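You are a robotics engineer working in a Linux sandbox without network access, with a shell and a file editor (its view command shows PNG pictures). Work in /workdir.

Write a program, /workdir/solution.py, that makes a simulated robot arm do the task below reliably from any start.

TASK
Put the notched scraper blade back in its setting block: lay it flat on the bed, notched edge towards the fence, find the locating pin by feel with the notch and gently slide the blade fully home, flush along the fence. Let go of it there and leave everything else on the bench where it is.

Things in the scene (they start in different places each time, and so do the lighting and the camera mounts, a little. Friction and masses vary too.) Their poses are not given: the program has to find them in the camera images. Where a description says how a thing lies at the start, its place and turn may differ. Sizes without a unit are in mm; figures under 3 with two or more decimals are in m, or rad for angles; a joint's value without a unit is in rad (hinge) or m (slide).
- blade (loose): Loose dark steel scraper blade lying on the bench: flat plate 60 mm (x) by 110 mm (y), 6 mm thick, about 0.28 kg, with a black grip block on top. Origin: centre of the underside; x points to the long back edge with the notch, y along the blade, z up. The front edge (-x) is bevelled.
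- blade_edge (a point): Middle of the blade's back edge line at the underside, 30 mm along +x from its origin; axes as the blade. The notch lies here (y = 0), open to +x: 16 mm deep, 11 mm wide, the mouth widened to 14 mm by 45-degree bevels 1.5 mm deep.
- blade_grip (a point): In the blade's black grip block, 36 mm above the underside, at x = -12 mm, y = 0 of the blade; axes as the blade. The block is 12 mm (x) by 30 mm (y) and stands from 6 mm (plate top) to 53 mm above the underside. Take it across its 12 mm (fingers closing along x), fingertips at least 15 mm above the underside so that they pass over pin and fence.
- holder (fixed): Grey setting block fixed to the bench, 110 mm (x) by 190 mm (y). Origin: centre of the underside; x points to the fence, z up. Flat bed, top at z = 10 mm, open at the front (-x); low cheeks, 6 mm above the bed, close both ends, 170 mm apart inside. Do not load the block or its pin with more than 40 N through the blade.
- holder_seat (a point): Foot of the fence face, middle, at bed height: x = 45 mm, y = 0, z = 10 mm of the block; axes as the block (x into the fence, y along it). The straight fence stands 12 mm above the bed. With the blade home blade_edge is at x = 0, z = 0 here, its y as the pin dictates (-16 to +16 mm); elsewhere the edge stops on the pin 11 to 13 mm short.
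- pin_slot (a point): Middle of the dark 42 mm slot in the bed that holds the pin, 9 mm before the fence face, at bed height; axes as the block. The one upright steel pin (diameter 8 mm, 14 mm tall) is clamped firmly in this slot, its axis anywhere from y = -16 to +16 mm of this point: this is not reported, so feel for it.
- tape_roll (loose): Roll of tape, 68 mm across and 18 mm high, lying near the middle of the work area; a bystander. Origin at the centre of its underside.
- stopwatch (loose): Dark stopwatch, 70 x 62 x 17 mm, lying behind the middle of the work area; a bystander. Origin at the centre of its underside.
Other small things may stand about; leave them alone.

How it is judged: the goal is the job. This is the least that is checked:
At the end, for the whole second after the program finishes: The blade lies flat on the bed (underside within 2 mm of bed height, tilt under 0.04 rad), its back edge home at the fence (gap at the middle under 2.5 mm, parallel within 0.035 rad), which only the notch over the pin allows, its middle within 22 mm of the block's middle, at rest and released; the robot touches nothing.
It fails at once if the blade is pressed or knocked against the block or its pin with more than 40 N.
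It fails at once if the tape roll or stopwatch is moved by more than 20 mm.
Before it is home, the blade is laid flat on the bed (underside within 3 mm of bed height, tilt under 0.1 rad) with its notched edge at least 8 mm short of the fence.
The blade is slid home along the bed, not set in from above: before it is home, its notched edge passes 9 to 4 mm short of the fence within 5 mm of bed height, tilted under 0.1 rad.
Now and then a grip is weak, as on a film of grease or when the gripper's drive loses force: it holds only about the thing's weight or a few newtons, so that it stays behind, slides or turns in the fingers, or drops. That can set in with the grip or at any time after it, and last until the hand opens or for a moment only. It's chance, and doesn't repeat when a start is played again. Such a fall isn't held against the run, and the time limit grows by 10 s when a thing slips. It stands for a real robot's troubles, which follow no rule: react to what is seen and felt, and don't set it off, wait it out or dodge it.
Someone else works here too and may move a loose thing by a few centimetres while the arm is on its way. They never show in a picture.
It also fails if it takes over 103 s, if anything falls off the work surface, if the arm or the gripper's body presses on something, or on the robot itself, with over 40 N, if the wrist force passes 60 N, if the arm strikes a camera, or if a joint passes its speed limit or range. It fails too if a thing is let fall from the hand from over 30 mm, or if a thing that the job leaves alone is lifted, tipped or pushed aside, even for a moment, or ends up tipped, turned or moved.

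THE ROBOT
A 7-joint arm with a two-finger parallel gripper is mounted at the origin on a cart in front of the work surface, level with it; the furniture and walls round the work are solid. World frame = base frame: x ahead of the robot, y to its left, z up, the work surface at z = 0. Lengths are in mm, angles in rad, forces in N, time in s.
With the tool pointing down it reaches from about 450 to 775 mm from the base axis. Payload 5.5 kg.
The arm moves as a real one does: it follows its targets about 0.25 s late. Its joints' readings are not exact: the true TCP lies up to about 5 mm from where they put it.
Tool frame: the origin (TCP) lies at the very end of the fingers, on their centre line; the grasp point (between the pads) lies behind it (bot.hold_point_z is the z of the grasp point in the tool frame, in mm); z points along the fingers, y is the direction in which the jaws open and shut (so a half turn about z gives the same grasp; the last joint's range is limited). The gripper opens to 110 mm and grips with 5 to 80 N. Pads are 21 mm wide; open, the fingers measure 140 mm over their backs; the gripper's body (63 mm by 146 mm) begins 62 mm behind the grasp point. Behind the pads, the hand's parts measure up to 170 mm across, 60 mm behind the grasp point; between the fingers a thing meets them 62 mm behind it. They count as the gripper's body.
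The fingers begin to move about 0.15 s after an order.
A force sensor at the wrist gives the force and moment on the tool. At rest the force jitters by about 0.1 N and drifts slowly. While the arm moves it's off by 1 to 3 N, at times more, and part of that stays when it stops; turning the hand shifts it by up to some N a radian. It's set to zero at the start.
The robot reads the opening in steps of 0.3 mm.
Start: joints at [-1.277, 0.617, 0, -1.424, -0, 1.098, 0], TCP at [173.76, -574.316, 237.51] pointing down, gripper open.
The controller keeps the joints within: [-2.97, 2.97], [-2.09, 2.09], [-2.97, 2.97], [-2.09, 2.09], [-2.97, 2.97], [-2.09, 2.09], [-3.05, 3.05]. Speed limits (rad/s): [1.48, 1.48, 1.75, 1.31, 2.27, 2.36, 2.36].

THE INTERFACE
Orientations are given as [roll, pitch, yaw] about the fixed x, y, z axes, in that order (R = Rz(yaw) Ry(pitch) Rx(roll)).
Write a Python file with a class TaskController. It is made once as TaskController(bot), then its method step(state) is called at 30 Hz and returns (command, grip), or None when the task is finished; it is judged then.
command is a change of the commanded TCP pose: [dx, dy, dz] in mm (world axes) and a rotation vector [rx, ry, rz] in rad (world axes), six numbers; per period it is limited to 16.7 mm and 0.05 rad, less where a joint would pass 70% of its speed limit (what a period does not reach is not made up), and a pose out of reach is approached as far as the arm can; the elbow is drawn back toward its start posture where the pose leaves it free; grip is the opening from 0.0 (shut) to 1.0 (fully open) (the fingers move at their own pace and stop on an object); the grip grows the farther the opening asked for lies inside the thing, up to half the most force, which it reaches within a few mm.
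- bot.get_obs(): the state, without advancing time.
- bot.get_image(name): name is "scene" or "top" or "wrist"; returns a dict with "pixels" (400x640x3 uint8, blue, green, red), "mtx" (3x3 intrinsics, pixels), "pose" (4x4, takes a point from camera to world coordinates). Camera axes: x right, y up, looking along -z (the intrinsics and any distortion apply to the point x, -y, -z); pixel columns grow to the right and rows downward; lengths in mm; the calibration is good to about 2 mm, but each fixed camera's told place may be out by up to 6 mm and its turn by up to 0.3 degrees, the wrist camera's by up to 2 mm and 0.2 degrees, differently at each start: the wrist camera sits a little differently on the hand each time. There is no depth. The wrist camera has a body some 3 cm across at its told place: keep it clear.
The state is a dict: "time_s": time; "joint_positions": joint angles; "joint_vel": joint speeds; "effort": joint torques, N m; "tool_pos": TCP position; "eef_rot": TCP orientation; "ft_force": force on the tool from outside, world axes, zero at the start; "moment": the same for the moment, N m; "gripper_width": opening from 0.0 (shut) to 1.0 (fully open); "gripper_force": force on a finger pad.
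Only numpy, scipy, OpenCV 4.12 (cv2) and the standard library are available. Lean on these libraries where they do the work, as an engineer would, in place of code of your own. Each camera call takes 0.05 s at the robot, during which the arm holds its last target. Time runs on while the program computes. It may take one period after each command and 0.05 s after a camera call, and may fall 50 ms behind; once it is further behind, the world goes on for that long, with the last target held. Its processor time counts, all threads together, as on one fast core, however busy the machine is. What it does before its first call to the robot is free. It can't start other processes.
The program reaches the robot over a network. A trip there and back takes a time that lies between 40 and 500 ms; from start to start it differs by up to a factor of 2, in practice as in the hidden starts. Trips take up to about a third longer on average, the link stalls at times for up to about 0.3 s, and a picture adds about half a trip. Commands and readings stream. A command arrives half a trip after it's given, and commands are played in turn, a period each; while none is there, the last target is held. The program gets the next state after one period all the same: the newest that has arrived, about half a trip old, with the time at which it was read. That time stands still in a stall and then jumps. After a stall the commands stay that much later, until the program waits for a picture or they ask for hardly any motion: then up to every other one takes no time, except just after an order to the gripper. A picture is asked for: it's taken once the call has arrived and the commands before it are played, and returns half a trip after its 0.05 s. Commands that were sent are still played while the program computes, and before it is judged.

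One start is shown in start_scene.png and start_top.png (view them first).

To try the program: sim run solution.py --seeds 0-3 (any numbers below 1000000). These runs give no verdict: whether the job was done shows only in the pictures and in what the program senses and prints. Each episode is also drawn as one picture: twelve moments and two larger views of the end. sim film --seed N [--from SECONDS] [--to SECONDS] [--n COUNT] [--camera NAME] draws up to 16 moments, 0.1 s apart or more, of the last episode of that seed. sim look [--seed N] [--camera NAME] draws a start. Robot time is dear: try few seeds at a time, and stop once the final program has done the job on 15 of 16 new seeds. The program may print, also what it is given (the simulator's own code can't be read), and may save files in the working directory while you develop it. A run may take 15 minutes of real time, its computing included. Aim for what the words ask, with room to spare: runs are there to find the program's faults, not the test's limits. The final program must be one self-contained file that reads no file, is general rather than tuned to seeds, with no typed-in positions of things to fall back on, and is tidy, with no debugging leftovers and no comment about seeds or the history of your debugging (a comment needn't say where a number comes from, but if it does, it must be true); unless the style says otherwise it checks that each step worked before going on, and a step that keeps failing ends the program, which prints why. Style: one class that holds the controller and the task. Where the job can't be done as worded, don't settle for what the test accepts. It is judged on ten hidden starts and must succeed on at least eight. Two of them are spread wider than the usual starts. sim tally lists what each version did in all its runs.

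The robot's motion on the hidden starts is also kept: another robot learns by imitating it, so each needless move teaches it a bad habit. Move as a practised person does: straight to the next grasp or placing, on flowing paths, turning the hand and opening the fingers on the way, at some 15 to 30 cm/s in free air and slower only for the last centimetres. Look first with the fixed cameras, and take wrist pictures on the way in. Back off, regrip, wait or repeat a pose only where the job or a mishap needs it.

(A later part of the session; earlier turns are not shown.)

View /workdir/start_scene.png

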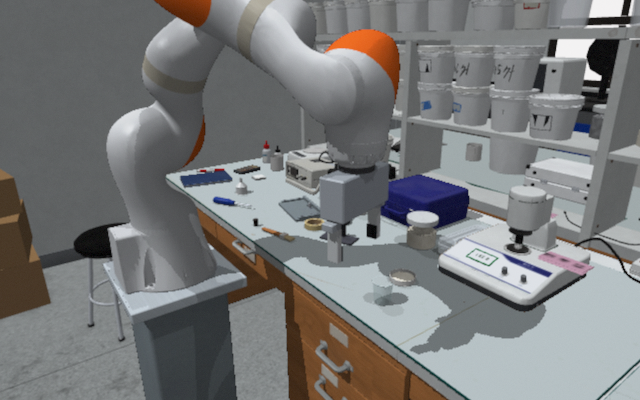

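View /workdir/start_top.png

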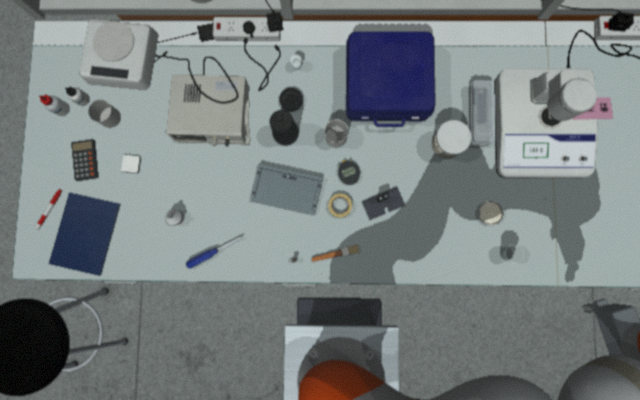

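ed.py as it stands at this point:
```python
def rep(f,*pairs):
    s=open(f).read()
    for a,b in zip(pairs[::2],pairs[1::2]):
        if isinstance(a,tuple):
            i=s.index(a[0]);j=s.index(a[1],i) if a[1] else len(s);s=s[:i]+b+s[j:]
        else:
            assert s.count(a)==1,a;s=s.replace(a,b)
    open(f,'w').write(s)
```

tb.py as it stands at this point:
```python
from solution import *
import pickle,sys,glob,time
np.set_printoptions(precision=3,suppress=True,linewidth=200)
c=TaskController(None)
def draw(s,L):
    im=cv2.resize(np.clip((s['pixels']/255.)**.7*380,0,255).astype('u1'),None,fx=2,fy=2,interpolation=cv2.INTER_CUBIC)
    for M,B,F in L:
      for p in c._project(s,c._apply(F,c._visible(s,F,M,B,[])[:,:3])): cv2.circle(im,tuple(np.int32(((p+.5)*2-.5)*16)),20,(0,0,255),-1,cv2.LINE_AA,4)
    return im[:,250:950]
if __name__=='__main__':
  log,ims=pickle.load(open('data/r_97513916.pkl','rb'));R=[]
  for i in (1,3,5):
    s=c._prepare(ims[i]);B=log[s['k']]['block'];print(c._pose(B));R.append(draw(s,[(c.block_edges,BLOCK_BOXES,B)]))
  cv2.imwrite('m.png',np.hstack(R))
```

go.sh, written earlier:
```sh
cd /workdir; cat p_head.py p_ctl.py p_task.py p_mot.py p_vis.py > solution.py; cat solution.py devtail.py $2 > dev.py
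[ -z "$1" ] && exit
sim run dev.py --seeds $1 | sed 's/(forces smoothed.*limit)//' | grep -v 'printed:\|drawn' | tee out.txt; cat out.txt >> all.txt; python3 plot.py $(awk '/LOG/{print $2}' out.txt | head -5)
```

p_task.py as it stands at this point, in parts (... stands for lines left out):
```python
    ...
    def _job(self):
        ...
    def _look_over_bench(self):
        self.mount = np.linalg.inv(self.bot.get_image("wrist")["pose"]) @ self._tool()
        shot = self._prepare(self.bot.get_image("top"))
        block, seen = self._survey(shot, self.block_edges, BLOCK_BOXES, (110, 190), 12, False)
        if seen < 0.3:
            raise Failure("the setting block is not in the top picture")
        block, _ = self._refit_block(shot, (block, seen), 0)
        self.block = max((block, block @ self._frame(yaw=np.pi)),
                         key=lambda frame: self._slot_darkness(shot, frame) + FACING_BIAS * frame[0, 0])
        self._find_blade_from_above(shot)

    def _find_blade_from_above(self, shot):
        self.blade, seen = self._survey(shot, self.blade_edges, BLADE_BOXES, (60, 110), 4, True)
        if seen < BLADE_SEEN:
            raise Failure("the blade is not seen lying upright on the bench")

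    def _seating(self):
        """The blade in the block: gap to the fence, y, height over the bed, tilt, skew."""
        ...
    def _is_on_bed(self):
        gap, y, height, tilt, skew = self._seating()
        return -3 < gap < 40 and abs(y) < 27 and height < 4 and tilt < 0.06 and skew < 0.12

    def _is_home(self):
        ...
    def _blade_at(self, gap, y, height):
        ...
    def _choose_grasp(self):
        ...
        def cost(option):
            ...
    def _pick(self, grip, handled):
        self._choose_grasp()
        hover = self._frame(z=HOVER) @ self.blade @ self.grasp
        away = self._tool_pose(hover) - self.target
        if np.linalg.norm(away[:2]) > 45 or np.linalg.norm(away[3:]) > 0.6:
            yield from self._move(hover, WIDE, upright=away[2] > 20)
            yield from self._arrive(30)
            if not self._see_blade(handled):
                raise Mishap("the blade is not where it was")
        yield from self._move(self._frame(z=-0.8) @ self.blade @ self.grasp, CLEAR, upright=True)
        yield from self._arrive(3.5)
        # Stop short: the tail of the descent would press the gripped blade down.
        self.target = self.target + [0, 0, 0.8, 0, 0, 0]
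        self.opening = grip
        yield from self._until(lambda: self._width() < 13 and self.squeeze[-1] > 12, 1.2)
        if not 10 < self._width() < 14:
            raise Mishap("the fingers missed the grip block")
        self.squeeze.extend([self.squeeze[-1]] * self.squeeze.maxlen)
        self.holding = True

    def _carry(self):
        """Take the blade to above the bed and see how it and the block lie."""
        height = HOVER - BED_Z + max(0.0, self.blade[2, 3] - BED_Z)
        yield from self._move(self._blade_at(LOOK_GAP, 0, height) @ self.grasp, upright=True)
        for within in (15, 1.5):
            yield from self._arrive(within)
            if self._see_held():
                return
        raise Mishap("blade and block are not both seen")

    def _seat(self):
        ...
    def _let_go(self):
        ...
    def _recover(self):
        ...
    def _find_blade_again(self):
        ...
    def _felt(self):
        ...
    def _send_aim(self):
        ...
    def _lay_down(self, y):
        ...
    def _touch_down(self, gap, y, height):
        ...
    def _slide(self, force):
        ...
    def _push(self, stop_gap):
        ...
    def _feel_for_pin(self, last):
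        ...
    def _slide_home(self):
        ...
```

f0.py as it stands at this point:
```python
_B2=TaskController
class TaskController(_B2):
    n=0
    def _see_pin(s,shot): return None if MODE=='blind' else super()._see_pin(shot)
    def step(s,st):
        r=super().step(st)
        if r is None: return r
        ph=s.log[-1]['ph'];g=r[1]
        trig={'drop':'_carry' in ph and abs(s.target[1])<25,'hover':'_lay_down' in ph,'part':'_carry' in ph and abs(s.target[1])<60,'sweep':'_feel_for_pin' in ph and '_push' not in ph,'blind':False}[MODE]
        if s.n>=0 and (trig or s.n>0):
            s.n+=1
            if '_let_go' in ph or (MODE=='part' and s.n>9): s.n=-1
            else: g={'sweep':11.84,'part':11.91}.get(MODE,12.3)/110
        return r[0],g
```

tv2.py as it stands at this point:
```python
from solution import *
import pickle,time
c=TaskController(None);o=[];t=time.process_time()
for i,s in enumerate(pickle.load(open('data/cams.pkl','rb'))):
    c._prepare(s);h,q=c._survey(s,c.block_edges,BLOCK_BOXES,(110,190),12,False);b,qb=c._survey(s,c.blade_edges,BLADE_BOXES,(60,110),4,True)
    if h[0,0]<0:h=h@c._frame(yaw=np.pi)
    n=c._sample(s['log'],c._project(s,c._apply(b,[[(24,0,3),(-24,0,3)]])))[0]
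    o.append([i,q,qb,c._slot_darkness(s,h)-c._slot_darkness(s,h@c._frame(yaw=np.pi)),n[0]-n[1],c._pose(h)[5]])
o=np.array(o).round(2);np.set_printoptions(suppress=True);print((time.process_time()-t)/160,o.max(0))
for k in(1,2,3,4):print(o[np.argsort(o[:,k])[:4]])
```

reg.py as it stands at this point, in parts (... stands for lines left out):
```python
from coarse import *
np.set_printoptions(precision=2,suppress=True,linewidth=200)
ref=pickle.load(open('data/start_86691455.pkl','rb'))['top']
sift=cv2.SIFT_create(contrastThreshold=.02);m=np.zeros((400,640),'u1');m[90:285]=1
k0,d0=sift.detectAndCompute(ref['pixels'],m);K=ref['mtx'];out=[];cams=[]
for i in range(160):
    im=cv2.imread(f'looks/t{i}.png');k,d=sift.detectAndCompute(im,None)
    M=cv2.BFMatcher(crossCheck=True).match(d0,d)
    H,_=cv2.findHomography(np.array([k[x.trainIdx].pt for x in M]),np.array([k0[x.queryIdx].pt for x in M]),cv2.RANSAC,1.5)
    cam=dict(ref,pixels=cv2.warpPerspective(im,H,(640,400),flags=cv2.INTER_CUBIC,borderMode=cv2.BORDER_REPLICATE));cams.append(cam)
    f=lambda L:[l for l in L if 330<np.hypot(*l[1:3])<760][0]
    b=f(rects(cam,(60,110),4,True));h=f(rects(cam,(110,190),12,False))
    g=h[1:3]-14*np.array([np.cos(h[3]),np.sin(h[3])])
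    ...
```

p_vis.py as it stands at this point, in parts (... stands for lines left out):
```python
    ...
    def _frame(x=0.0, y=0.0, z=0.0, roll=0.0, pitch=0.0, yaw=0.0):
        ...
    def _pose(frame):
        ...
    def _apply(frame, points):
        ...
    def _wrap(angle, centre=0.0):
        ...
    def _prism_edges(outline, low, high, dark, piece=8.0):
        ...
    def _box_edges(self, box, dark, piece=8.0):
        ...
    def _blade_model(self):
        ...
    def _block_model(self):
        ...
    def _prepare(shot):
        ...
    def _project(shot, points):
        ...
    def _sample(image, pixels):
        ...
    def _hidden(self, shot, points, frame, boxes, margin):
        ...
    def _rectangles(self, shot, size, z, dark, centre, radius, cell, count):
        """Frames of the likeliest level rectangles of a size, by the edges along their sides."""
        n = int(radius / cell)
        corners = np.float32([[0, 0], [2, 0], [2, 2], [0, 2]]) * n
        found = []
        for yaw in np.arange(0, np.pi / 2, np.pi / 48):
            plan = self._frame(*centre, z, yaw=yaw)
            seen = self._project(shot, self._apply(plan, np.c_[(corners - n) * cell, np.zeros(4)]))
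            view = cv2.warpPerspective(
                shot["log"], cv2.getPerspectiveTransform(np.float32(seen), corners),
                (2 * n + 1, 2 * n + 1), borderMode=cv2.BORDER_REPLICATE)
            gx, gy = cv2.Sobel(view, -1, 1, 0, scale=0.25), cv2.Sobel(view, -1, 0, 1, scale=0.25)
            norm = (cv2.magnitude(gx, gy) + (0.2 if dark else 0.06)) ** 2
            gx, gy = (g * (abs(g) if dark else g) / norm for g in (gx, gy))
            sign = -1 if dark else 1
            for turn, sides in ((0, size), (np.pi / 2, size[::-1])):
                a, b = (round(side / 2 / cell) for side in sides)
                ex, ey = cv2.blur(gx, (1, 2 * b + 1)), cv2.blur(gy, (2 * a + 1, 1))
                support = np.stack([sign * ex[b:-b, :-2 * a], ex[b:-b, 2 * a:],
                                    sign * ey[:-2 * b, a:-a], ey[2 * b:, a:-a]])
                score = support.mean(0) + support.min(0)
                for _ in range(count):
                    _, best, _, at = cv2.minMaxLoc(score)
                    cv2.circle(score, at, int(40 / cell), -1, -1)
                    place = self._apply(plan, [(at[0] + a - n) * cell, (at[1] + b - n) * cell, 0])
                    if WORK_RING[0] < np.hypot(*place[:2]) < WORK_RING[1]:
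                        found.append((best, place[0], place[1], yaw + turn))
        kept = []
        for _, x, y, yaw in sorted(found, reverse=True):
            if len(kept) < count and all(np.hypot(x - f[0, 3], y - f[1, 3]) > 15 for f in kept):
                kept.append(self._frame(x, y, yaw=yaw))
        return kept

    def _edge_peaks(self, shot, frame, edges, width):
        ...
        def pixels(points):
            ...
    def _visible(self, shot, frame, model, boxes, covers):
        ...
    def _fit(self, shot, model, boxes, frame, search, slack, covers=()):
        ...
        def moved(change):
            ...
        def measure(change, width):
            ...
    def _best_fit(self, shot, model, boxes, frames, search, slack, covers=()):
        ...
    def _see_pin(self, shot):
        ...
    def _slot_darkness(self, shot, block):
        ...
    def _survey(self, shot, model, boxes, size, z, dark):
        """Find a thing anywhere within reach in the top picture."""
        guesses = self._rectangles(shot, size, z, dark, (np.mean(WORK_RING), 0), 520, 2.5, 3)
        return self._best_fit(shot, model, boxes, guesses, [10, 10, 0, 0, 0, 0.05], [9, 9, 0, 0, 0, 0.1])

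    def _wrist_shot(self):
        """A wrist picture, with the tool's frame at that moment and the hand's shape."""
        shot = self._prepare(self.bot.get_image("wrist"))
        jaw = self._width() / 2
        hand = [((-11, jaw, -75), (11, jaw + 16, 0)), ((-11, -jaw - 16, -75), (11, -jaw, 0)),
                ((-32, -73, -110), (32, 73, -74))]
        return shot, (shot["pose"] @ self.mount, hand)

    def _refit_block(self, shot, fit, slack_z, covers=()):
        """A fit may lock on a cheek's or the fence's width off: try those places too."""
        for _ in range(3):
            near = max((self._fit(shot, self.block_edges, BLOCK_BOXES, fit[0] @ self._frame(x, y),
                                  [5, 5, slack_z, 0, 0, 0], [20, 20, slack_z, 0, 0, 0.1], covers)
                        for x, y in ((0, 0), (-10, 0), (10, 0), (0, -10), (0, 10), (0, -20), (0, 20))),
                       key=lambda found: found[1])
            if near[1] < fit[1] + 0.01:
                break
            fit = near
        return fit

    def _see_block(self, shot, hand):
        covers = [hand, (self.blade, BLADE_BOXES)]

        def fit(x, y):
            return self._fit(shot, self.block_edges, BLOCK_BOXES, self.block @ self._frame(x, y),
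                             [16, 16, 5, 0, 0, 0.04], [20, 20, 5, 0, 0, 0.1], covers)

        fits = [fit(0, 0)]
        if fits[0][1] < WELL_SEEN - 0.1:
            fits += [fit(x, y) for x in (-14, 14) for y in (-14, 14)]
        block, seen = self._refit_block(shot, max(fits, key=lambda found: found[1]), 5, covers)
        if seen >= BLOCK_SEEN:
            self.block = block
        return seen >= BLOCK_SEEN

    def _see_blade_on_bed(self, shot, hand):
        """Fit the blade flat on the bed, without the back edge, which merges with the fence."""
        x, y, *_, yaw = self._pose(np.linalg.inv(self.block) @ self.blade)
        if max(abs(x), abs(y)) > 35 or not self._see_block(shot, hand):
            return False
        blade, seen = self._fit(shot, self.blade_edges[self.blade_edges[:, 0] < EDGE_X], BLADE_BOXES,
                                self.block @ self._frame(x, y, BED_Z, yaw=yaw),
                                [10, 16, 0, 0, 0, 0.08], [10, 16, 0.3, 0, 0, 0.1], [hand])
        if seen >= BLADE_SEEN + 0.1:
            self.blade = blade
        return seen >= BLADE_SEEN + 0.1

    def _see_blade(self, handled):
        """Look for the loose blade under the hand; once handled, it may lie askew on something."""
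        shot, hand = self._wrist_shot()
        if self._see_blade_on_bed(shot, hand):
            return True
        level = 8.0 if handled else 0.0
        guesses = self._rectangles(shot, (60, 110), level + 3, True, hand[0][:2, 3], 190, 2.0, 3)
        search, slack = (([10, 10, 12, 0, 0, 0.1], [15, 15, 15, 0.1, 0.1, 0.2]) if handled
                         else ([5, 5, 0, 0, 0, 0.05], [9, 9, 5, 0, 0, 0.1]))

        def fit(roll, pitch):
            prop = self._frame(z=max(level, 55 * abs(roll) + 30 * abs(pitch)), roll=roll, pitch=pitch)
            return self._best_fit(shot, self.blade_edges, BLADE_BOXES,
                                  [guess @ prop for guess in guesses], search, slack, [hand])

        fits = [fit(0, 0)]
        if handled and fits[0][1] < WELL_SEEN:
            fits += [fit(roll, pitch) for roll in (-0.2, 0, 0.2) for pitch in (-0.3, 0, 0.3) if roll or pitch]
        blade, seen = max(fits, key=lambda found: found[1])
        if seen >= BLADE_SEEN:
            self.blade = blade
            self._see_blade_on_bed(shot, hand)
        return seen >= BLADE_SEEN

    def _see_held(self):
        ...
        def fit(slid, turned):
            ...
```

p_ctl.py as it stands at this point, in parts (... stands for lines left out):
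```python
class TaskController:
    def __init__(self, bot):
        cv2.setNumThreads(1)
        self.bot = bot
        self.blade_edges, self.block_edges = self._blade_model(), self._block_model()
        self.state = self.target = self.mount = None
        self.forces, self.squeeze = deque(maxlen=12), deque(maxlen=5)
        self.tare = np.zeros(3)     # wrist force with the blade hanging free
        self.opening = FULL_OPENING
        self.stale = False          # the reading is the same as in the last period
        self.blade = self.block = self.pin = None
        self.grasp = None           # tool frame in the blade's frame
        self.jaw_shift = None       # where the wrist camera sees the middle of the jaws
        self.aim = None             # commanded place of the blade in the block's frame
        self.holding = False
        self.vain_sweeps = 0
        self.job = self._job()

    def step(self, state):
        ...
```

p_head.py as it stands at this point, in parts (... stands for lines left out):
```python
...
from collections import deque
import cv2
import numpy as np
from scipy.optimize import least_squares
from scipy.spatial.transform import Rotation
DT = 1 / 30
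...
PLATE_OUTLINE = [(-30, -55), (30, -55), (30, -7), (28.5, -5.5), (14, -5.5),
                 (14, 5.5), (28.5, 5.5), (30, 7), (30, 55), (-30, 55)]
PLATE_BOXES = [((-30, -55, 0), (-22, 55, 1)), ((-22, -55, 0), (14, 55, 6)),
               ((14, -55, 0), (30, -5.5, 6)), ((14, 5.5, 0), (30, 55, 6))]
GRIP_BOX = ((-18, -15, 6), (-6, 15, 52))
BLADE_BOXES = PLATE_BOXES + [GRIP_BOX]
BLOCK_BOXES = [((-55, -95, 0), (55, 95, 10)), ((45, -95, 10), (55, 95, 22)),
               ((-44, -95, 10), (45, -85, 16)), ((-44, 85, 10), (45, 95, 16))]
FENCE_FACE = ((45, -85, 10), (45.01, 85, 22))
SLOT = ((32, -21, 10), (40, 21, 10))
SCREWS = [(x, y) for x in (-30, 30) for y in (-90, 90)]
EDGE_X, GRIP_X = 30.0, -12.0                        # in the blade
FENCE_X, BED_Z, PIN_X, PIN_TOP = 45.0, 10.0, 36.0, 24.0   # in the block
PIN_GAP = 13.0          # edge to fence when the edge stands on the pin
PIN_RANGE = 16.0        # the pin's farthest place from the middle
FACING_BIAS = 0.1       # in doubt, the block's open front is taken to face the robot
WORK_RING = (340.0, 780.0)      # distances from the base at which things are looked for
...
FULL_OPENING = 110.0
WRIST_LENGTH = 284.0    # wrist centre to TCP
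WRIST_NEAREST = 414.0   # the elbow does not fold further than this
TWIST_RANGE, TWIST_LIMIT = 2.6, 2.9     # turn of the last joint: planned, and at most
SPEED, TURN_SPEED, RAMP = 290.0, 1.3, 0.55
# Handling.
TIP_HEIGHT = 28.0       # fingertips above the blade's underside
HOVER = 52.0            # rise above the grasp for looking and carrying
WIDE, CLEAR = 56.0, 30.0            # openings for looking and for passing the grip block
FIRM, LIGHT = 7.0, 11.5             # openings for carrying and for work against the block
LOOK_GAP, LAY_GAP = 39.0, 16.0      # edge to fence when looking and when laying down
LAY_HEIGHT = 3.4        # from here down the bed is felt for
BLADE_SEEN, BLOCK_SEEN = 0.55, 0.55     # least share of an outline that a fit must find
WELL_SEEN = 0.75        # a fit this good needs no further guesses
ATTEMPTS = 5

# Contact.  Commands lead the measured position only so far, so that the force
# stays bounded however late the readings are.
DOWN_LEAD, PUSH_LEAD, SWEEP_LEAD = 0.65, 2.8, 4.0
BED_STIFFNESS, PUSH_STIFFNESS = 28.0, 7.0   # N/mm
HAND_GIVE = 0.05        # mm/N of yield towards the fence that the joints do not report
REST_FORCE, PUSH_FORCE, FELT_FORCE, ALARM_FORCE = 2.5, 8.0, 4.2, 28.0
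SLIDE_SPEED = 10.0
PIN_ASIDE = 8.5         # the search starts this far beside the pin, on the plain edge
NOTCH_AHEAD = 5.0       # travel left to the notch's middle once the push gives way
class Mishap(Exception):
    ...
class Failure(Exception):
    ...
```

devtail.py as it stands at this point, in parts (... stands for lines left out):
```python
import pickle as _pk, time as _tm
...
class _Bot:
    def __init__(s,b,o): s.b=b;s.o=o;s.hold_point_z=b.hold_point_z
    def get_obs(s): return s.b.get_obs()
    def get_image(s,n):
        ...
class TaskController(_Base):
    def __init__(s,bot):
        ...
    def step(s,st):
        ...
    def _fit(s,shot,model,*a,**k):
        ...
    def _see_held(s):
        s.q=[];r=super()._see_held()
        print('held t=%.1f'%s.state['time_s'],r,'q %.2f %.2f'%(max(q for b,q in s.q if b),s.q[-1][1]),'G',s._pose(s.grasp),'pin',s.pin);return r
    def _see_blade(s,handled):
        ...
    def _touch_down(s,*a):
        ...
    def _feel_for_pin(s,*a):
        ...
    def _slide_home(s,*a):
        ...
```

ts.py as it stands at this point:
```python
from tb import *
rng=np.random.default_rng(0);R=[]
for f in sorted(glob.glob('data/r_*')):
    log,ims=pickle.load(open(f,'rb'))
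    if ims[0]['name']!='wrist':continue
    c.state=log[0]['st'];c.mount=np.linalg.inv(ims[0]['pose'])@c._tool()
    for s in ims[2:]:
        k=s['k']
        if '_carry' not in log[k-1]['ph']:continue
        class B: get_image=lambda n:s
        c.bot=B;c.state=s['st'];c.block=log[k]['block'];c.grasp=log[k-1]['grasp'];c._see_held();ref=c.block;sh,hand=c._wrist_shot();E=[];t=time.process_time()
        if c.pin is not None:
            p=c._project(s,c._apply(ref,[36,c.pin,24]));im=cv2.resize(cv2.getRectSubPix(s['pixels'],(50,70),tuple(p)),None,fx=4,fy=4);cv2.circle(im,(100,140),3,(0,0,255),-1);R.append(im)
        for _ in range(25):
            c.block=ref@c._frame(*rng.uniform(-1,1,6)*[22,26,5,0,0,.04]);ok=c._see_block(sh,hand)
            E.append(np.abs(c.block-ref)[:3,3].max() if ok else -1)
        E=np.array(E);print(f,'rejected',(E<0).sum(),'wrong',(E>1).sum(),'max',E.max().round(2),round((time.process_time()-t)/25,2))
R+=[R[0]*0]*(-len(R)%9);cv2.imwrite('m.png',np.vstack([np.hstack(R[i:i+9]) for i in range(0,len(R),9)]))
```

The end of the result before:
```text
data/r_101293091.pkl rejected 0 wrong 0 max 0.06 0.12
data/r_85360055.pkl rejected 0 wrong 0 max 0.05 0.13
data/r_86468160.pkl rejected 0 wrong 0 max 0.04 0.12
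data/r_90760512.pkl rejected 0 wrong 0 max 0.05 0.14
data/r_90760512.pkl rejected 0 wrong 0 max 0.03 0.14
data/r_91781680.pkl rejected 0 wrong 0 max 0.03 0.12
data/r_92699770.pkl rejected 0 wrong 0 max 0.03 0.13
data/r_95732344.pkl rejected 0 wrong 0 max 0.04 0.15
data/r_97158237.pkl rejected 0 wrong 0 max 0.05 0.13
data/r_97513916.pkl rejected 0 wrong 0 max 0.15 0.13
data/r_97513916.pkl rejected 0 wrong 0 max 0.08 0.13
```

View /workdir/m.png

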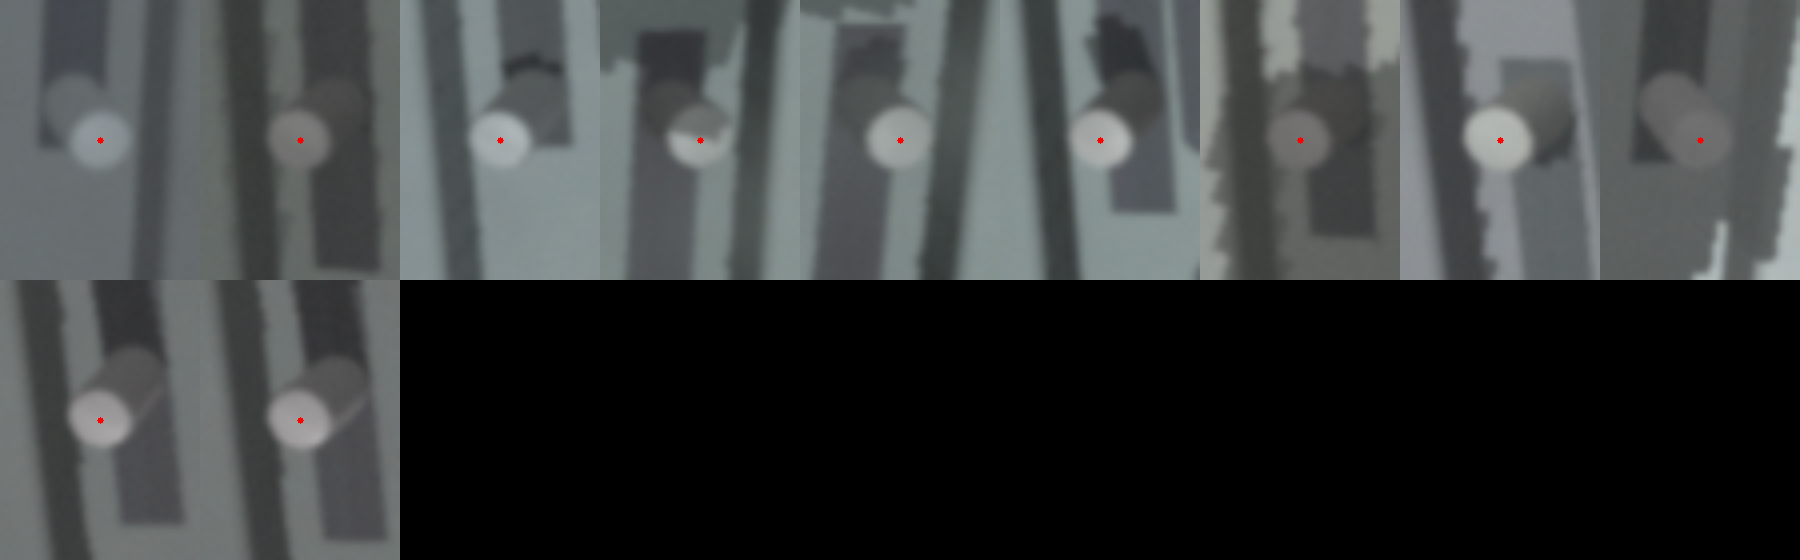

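```bash
cd /workdir; python3 - <<'E'
from ed import rep
rep('p_task.py','''            if not self._see_blade(handled):
                raise Mishap("the blade is not where it was")
''','''            heading = self.blade[:3, 0]
            if not self._see_blade(handled):
                raise Mishap("the blade is not where it was")
            if heading @ self.blade[:3, 0] < np.cos(0.2):
                self._choose_grasp()
''',
('        self.opening = grip\n','        self.squeeze.extend'),'''        yield from self._close(grip)

    def _close(self, grip):
        """Close on the grip block, and once more if the grip is felt to be weak."""
        for again in (False, True):
            if again:
                yield from self._let_go()
            self.opening = grip
            firm = yield from self._until(lambda: self._width() < 13 and self.squeeze[-1] > 10, 1.2)
            if not 10 < self._width() < 14:
                raise Mishap("the fingers missed the grip block")
            if firm:
                break
        else:
            raise Mishap("the grip stays weak")
''')
rep('f0.py',"'blind':False","'blind':False,'home':'_slide_home' in ph and s.aim[0]>8","{'sweep':11.84,","{")
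E
for ms in hover:52 sweep:111 home:157 drop:133; do (cat f0.py; echo "MODE='${ms%:*}'") > f.py; echo "== $ms"; bash go.sh ${ms#*:} f.py; done
```

```text
== hover:52
seed 52: ran (20.72 s, 0.61 s of it while the program computed)
  peaks : {'wrist_N': 19.19, 'joint_speed': 0.32}
    blade t=4.7 True [0.938 0.672] [] [511.93  131.033  -3.208   0.      0.      0.991]
    held t=8.7 True q 0.90 0.36 G [-12.073   0.713  27.687   3.141   0.009   1.572] pin 14.25
    Attempt 1: the blade slipped out of the fingers
    blade t=10.3 True [] [0.747 0.747 0.287 0.349 0.569 0.486 0.572 0.409 0.822] seat [30.685 -5.173  0.063  0.     0.02 ]
    touch t=13.6 [-1.065  5.745  9.881] [-0.264 -0.173  6.048]
    notch t=15.6 [ 3.315 14.29  10.015] err 0.04
    fence t=17.8 [15.165 14.296  9.738] [-5.134  0.075  5.515]
    blade t=19.0 True [] [0.761 0.761 0.402 0.302 0.818 0.474 0.665 0.395 0.818 0.253 0.318 0.665 0.761 0.665 0.474 0.805] seat [ 0.122 23.835  0.013  0.     0.001]
    The blade is home.
    LOG data/r_93666840.pkl
1 run
== sweep:111
seed 111: ran (88.18 s, 4.51 s of it while the program computed)
  peaks : {'wrist_N': 4.32, 'joint_speed': 0.54}
    blade t=3.5 True [0.952 0.666] [] [ 514.093 -132.254   -1.456    0.       0.       0.449]
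    held t=7.3 False q 0.83 0.16 G [-11.617   0.281  27.87    3.141   0.      1.571] pin None
    held t=7.9 False q 0.84 0.09 G [-11.629   0.284  27.888   3.141   0.      1.571] pin None
    Attempt 1: blade and block are not both seen
    touch t=22.7 [-15.133  -0.012   6.554] [ 0.008 -0.027  0.061]
    blade t=23.9 True [0.957 0.694] [0.172 0.128 0.154 0.114 0.177 0.254 0.17  0.189 0.236 0.224 0.186 0.246 0.258 0.191 0.183 0.237 0.251 0.188 0.233 0.172 0.139 0.154 0.116 0.268 0.28  0.196 0.186 0.237 0.237 0.186 0.218 0.272 0.195
     0.186 0.237 0.253 0.178 0.21 ] seat [ 30.528   0.824 -12.67    0.013   0.001]
    held t=27.4 False q 0.90 0.13 G [-11.629  -0.117  27.554   3.141  -0.013   1.569] pin None
    held t=27.8 False q 0.86 0.14 G [-11.628  -0.123  27.573   3.141  -0.013   1.569] pin None
    Attempt 2: blade and block are not both seen
    touch t=42.1 [-15.136  -0.019   6.554] [ 0.092  0.159 -0.051]
    blade t=43.4 True [0.959 0.695] [0.137 0.15  0.158 0.135 0.141 0.142 0.134 0.205 0.1   0.163 0.114 0.126 0.204 0.142 0.177 0.166 0.247 0.178 0.225 0.255 0.192 0.175 0.236 0.211 0.189 0.221 0.137 0.134 0.158 0.134 0.187 0.187 0.202
     0.155 0.123 0.153 0.123 0.176 0.207 0.142 0.185 0.175 0.277 0.18  0.194 0.279 0.198 0.182 0.208 0.207 0.178 0.216] seat [ 30.494   1.526 -12.676   0.012   0.007]
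    held t=46.9 False q 0.86 0.14 G [-11.628  -0.009  27.581   3.141  -0.013   1.57 ] pin None
    held t=47.4 False q 0.86 0.13 G [-11.646  -0.035  27.634   3.141  -0.014   1.57 ] pin None
    Attempt 3: blade and block are not both seen
    touch t=61.7 [-15.14   -0.015   6.598] [ 0.102  0.088 -0.015]
    blade t=63.0 True [0.959 0.697] [0.167 0.129 0.143 0.154 0.171 0.24  0.146 0.171 0.155 0.249 0.196 0.223 0.25  0.187 0.197 0.24  0.267 0.182 0.208 0.265 0.11  0.251 0.222 0.201 0.25  0.235 0.167 0.216 0.143 0.149 0.171 0.158 0.118
     0.184 0.229 0.157 0.232 0.162 0.229 0.133 0.139 0.198 0.221 0.204 0.185] seat [ 30.438   1.19  -12.722   0.012   0.003]
    held t=66.3 False q 0.89 0.15 G [-11.661  -0.048  27.591   3.141  -0.014   1.57 ] pin None
    held t=66.8 False q 0.86 0.13 G [-11.661  -0.061  27.617   3.141  -0.015   1.57 ] pin None
    Attempt 4: blade and block are not both seen
    touch t=81.1 [-15.135  -0.014   6.595] [-0.014 -0.082 -0.028]
    blade t=82.4 True [0.96  0.698] [0.167 0.073 0.15  0.151 0.226 0.24  0.158 0.158 0.174 0.261 0.175 0.266 0.264 0.116 0.155 0.226 0.21  0.259 0.254 0.175 0.174 0.15  0.15  0.226 0.24  0.158 0.146 0.174 0.27  0.175 0.252 0.275 0.211
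     0.184 0.239 0.198 0.175 0.203] seat [ 30.391   0.939 -12.668   0.012   0.001]
    held t=85.7 False q 0.88 0.13 G [-11.632  -0.041  27.544   3.141  -0.012   1.57 ] pin None
    held t=86.2 False q 0.85 0.19 G [-11.634  -0.053  27.584   3.141  -0.013   1.569] pin None
    Attempt 5: blade and block are not both seen
    Stopped: the blade is not home after 5 attempts
    LOG data/r_91959611.pkl
1 run
== home:157
seed 157: ran (22.59 s, 0.53 s of it while the program computed)
  peaks : {'wrist_N': 10.71, 'joint_speed': 0.4}; upsets: ['blade was moved 33 mm at 3.9 s']
    blade t=4.9 True [0.862 0.643] [] [492.463 255.781  -1.165  -0.      0.     -0.429]
    held t=9.9 True q 0.90 0.65 G [-10.38    0.529  28.6    -3.141   0.092  -1.571] pin 5.25
    touch t=12.7 [-1.02  -3.267 11.69 ] [ 0.002 -0.512  2.667]
    notch t=14.5 [ 3.116  4.702 11.596] err -0.55
    Attempt 1: the blade slipped out of the fingers
    blade t=16.8 True [] [0.736 0.736 0.358 0.325 0.544 0.532 0.417 0.504 0.76 ] seat [4.921 5.721 0.107 0.    0.001]
    fence t=19.8 [15.263  5.857  9.997] [-5.404 -0.186  4.26 ]
    blade t=21.0 True [] [0.715 0.711 0.306 0.269 0.477 0.505 0.344 0.458 0.776] seat [0.202 5.925 0.095 0.    0.002]
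    The blade is home.
    LOG data/r_97719337.pkl
1 run
== drop:133
seed 133: ran (25.41 s, 1.43 s of it while the program computed)
  peaks : {'wrist_N': 9.5, 'joint_speed': 0.38}; upsets: ['blade was moved 21 mm at 2.4 s']
    blade t=3.3 True [0.868 0.605] [] [ 552.628 -287.387   -1.116   -0.       0.      -0.574]
    Attempt 1: the blade slipped out of the fingers
    blade t=9.3 True [0.81  0.808] [] [606.341 -26.609   8.802   0.102   0.182  -0.301]
    held t=14.7 True q 0.89 0.64 G [-11.718   0.177  26.253  -3.141  -0.016  -1.57 ] pin 3.5
    touch t=17.6 [-1.023 -5.036 11.75 ] [-0.058 -0.512  2.749]
    notch t=19.6 [ 3.46   3.505 11.742] err 0.01
    fence t=22.5 [15.427  3.493 11.479] [-5.327  0.236  4.677]
    blade t=23.7 True [] [0.802 0.802 0.303 0.288 0.475 0.597 0.335 0.631 0.786] seat [0.246 3.884 0.021 0.    0.001]
    The blade is home.
    LOG data/r_94811664.pkl
1 run
```

```bash
cd /workdir; cat > tt.py <<'E'
from tb import *
C=pickle.load(open('data/cams.pkl','rb'))
ref=C[1]
raw=[dict(ref,pixels=cv2.imread(f'looks/t{i}.png')) for i in range(len(glob.glob('looks/*')))]
O=[];t=time.process_time()
for i,s in enumerate(raw+[pickle.load(open('data/r_91959611.pkl','rb'))[1][1]]):
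    class B: get_image=lambda n:s
    c.bot=B;c.state={'tool_pos':[0,0,0],'eef_rot':[0,0,0]}
    try:c._look_over_bench()
    except Failure as e: print(i,e)
    O.append((c._fit(s,c.block_edges,BLOCK_BOXES,c.block,[0]*6,[1,1,0,0,0,.01])[1],i,s,c.block,c.blade))
print((time.process_time()-t)/len(O),'flipped',[o[1] for o in O if o[3][0,0]<.8])
O.sort(key=lambda o:o[0]);R=[]
for q,i,s,h,b in O[:12]:
    im=draw(s,[(c.block_edges[::2],BLOCK_BOXES,h),(c.block_edges[1::6],BLOCK_BOXES,h)])[200:580].copy();cv2.putText(im,'%d %.2f'%(i,q),(5,25),0,.8,(255,0,0),2);R.append(im)
cv2.imwrite('m.png',np.vstack([np.hstack(R[i:i+3]) for i in range(0,12,3)]))
E
OMP_NUM_THREADS=1 python3 tt.py; (for s in $(seq 160 299); do p=$(sim look --seed $s --camera top | awk '{print $2}'); mv $p looks/t$s.png; done)
```

View /workdir/m.png

```text
0.36549118745962733 flipped [111]
```

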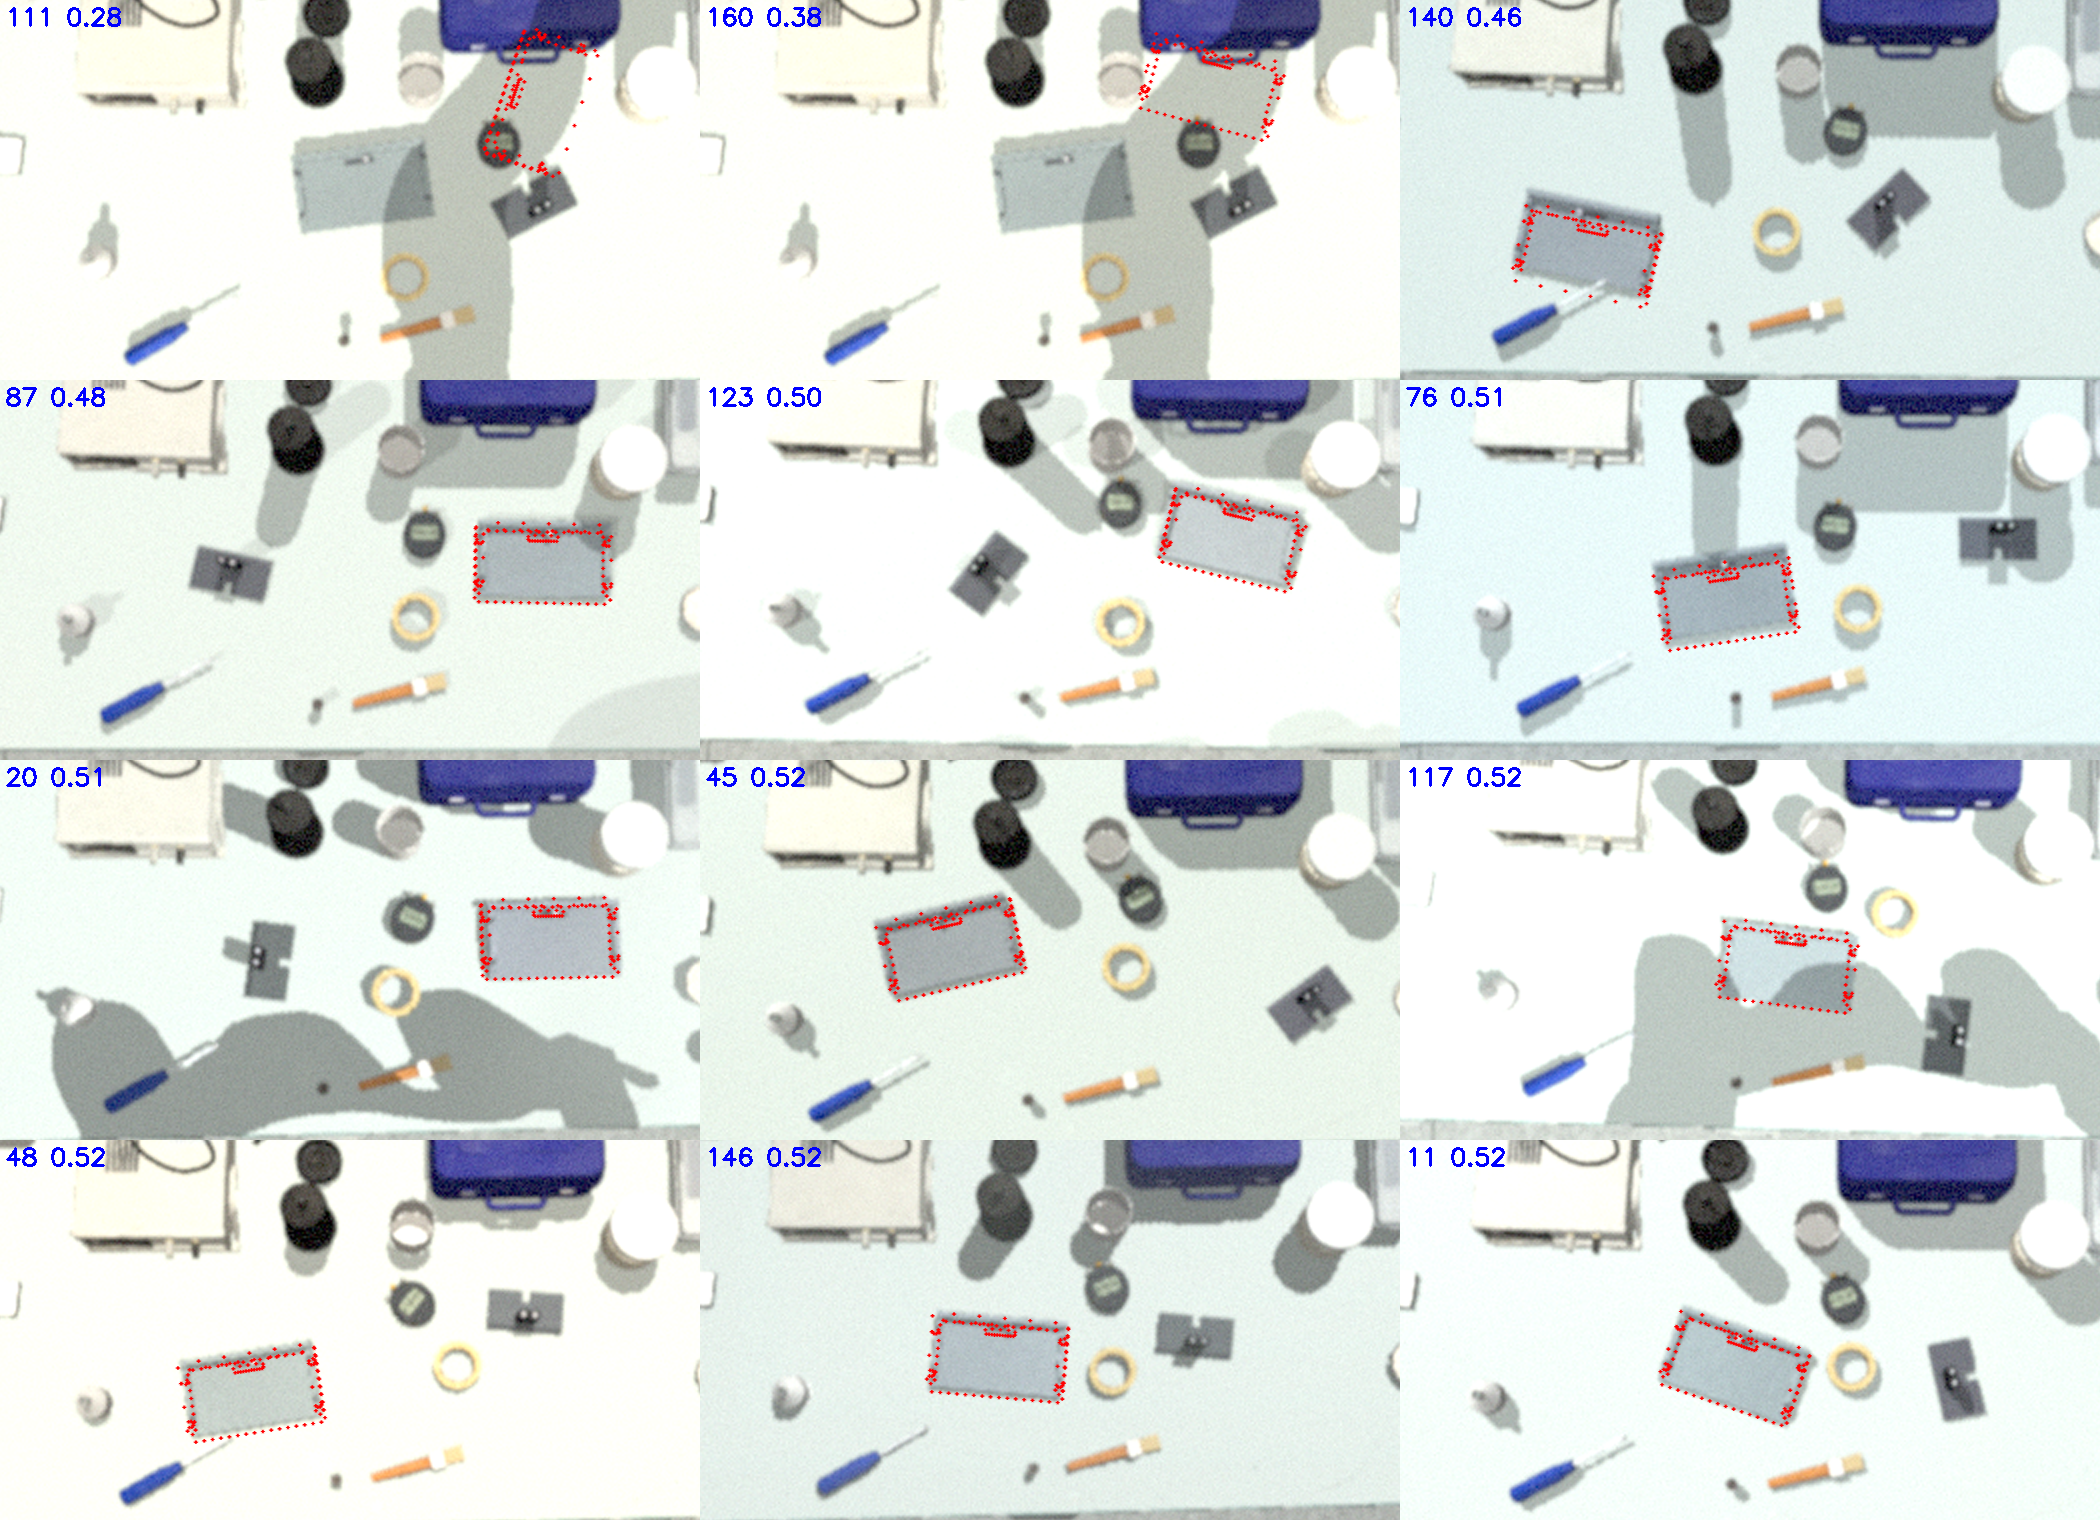

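```bash
cd /workdir; python3 - <<'E'
from ed import rep
rep('p_vis.py','''                support = np.stack(''','''                if not dark:    # a grey thing merges with its shadow, which shifts its sides
                    ex, ey = cv2.dilate(ex, np.ones((1, 5))), cv2.dilate(ey, np.ones((5, 1)))
                support = np.stack(''',
'''> 15 for f in kept''','''> size[0] / 4 for f in kept''',
'520, 2.5, 3)','520, 2.5, 4)',
('    def _refit_block','    def _see_blade_on_bed'),'''    def _refit_block(self, shot, fit, slack_z, covers=()):
        """A fit may lock on a cheek's or the fence's width off: try those places too."""
        def evidence(found):
            edges = self._visible(shot, found[0], self.block_edges, BLOCK_BOXES, covers)
            return len(edges) * (found[1] - CHANCE_SEEN)

        shifts = [shift for d in (-20, -10, 10, 20) for shift in ((d, 0), (0, d))]
        for _ in range(3):
            near = max((self._fit(shot, self.block_edges, BLOCK_BOXES, fit[0] @ self._frame(x, y),
                                  [5, 5, slack_z, 0, 0, 0], [20, 20, slack_z, 0, 0, 0.1], covers)
                        for x, y in shifts), key=evidence)
            if evidence(near) < evidence(fit) + 1:
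                break
            fit = near
        return fit

    def _see_block(self, shot, hand):
        """Measure the block in a wrist picture, searching widely only the first time."""
        covers = [hand, (self.blade, BLADE_BOXES)]

        def fit(x, y, reach):
            return self._fit(shot, self.block_edges, BLOCK_BOXES, self.block @ self._frame(x, y),
                             [reach, reach, 5, 0, 0, 0.04], [reach, reach, 5, 0, 0, 0.1], covers)

        if self.block_measured:
            block, seen = fit(0, 0, 3)
        else:
            fits = [fit(0, 0, 16)]
            if fits[0][1] < WELL_SEEN - 0.1:
                fits += [fit(x, y, 16) for x in (-20, 0, 20) for y in (-20, 0, 20) if x or y]
            block, seen = self._refit_block(shot, max(fits, key=lambda found: found[1]), 5, covers)
        if seen >= BLOCK_SEEN:
            self.block, self.block_measured = block, True
        return seen >= BLOCK_SEEN

''',
'''        if seen < BLADE_SEEN:
            return False
        self.blade, self.grasp = blade, np.linalg.inv(blade) @ hand[0]
        if not self._see_block(shot, hand):
''','''        if seen >= BLADE_SEEN:
            self.blade, self.grasp = blade, np.linalg.inv(blade) @ hand[0]
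        if not self._see_block(shot, hand) or seen < BLADE_SEEN:
''')
rep('p_ctl.py','        self.grasp = None','        self.block_measured = False     # by the wrist camera\n        self.grasp = None')
rep('p_head.py','ATTEMPTS =','CHANCE_SEEN = 0.35      # clutter alone gives a fit about this good\nATTEMPTS =','0.55, 0.55 ','0.55, 0.5  ')
rep('p_task.py','''        if seen < 0.3:
            raise Failure("the setting block is not in the top picture")
        block, _ = self._refit_block(shot, (block, seen), 0)
''','''        block, seen = self._refit_block(shot, (block, seen), 0)
        if seen < CHANCE_SEEN:
            raise Failure("the setting block is not in the top picture")
''',
'''        yield from self._move(self._blade_at(LOOK_GAP, 0, height) @ self.grasp, upright=True)
''','''        aside = -12 * self.grasp[1, 0]      # towards the camera's side, to keep that cheek in view
        yield from self._move(self._blade_at(LOOK_GAP, aside, height) @ self.grasp, upright=True)
''',
'''        raise Mishap("blade and block are not both seen")''','''        if not self.block_measured:
            raise Failure("the wrist camera does not find the setting block")
        raise Mishap("blade and block are not both seen")''',
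'and height < 4 and','and abs(height) < 4 and')
rep('devtail.py',"s.q[-1][1])","max(q for b,q in s.q if not b))")
rep('ts.py',"ok=c._see_block","c.block_measured=False;ok=c._see_block","c._see_held();","c.block_measured=False;c._see_held();","[22,26,5","[30,28,5","    if ims[0]['name']!='wrist'","    if ims[0]['name']!='wrist' or '91959611' in f")
E
bash go.sh; OMP_NUM_THREADS=1 python3 ts.py; OMP_NUM_THREADS=1 python3 tt.py
```

View /workdir/m.png

```text
data/r_101293091.pkl rejected 0 wrong 0 max 0.06 0.2
data/r_85360055.pkl rejected 0 wrong 0 max 0.05 0.27
data/r_86468160.pkl rejected 0 wrong 0 max 0.05 0.18
data/r_90760512.pkl rejected 0 wrong 0 max 0.14 0.18
data/r_90760512.pkl rejected 0 wrong 0 max 0.03 0.21
data/r_91781680.pkl rejected 0 wrong 0 max 0.03 0.2
data/r_92699770.pkl rejected 0 wrong 1 max 1.46 0.19
data/r_93666840.pkl rejected 0 wrong 0 max 0.03 0.18
data/r_94811664.pkl rejected 0 wrong 0 max 0.04 0.19
data/r_95732344.pkl rejected 0 wrong 6 max 2.9 0.22
data/r_97158237.pkl rejected 0 wrong 0 max 0.06 0.2
data/r_97513916.pkl rejected 0 wrong 0 max 0.12 0.19
data/r_97513916.pkl rejected 0 wrong 0 max 0.07 0.18
data/r_97719337.pkl rejected 0 wrong 0 max 0.04 0.18
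0.38416702336544856 flipped []
```

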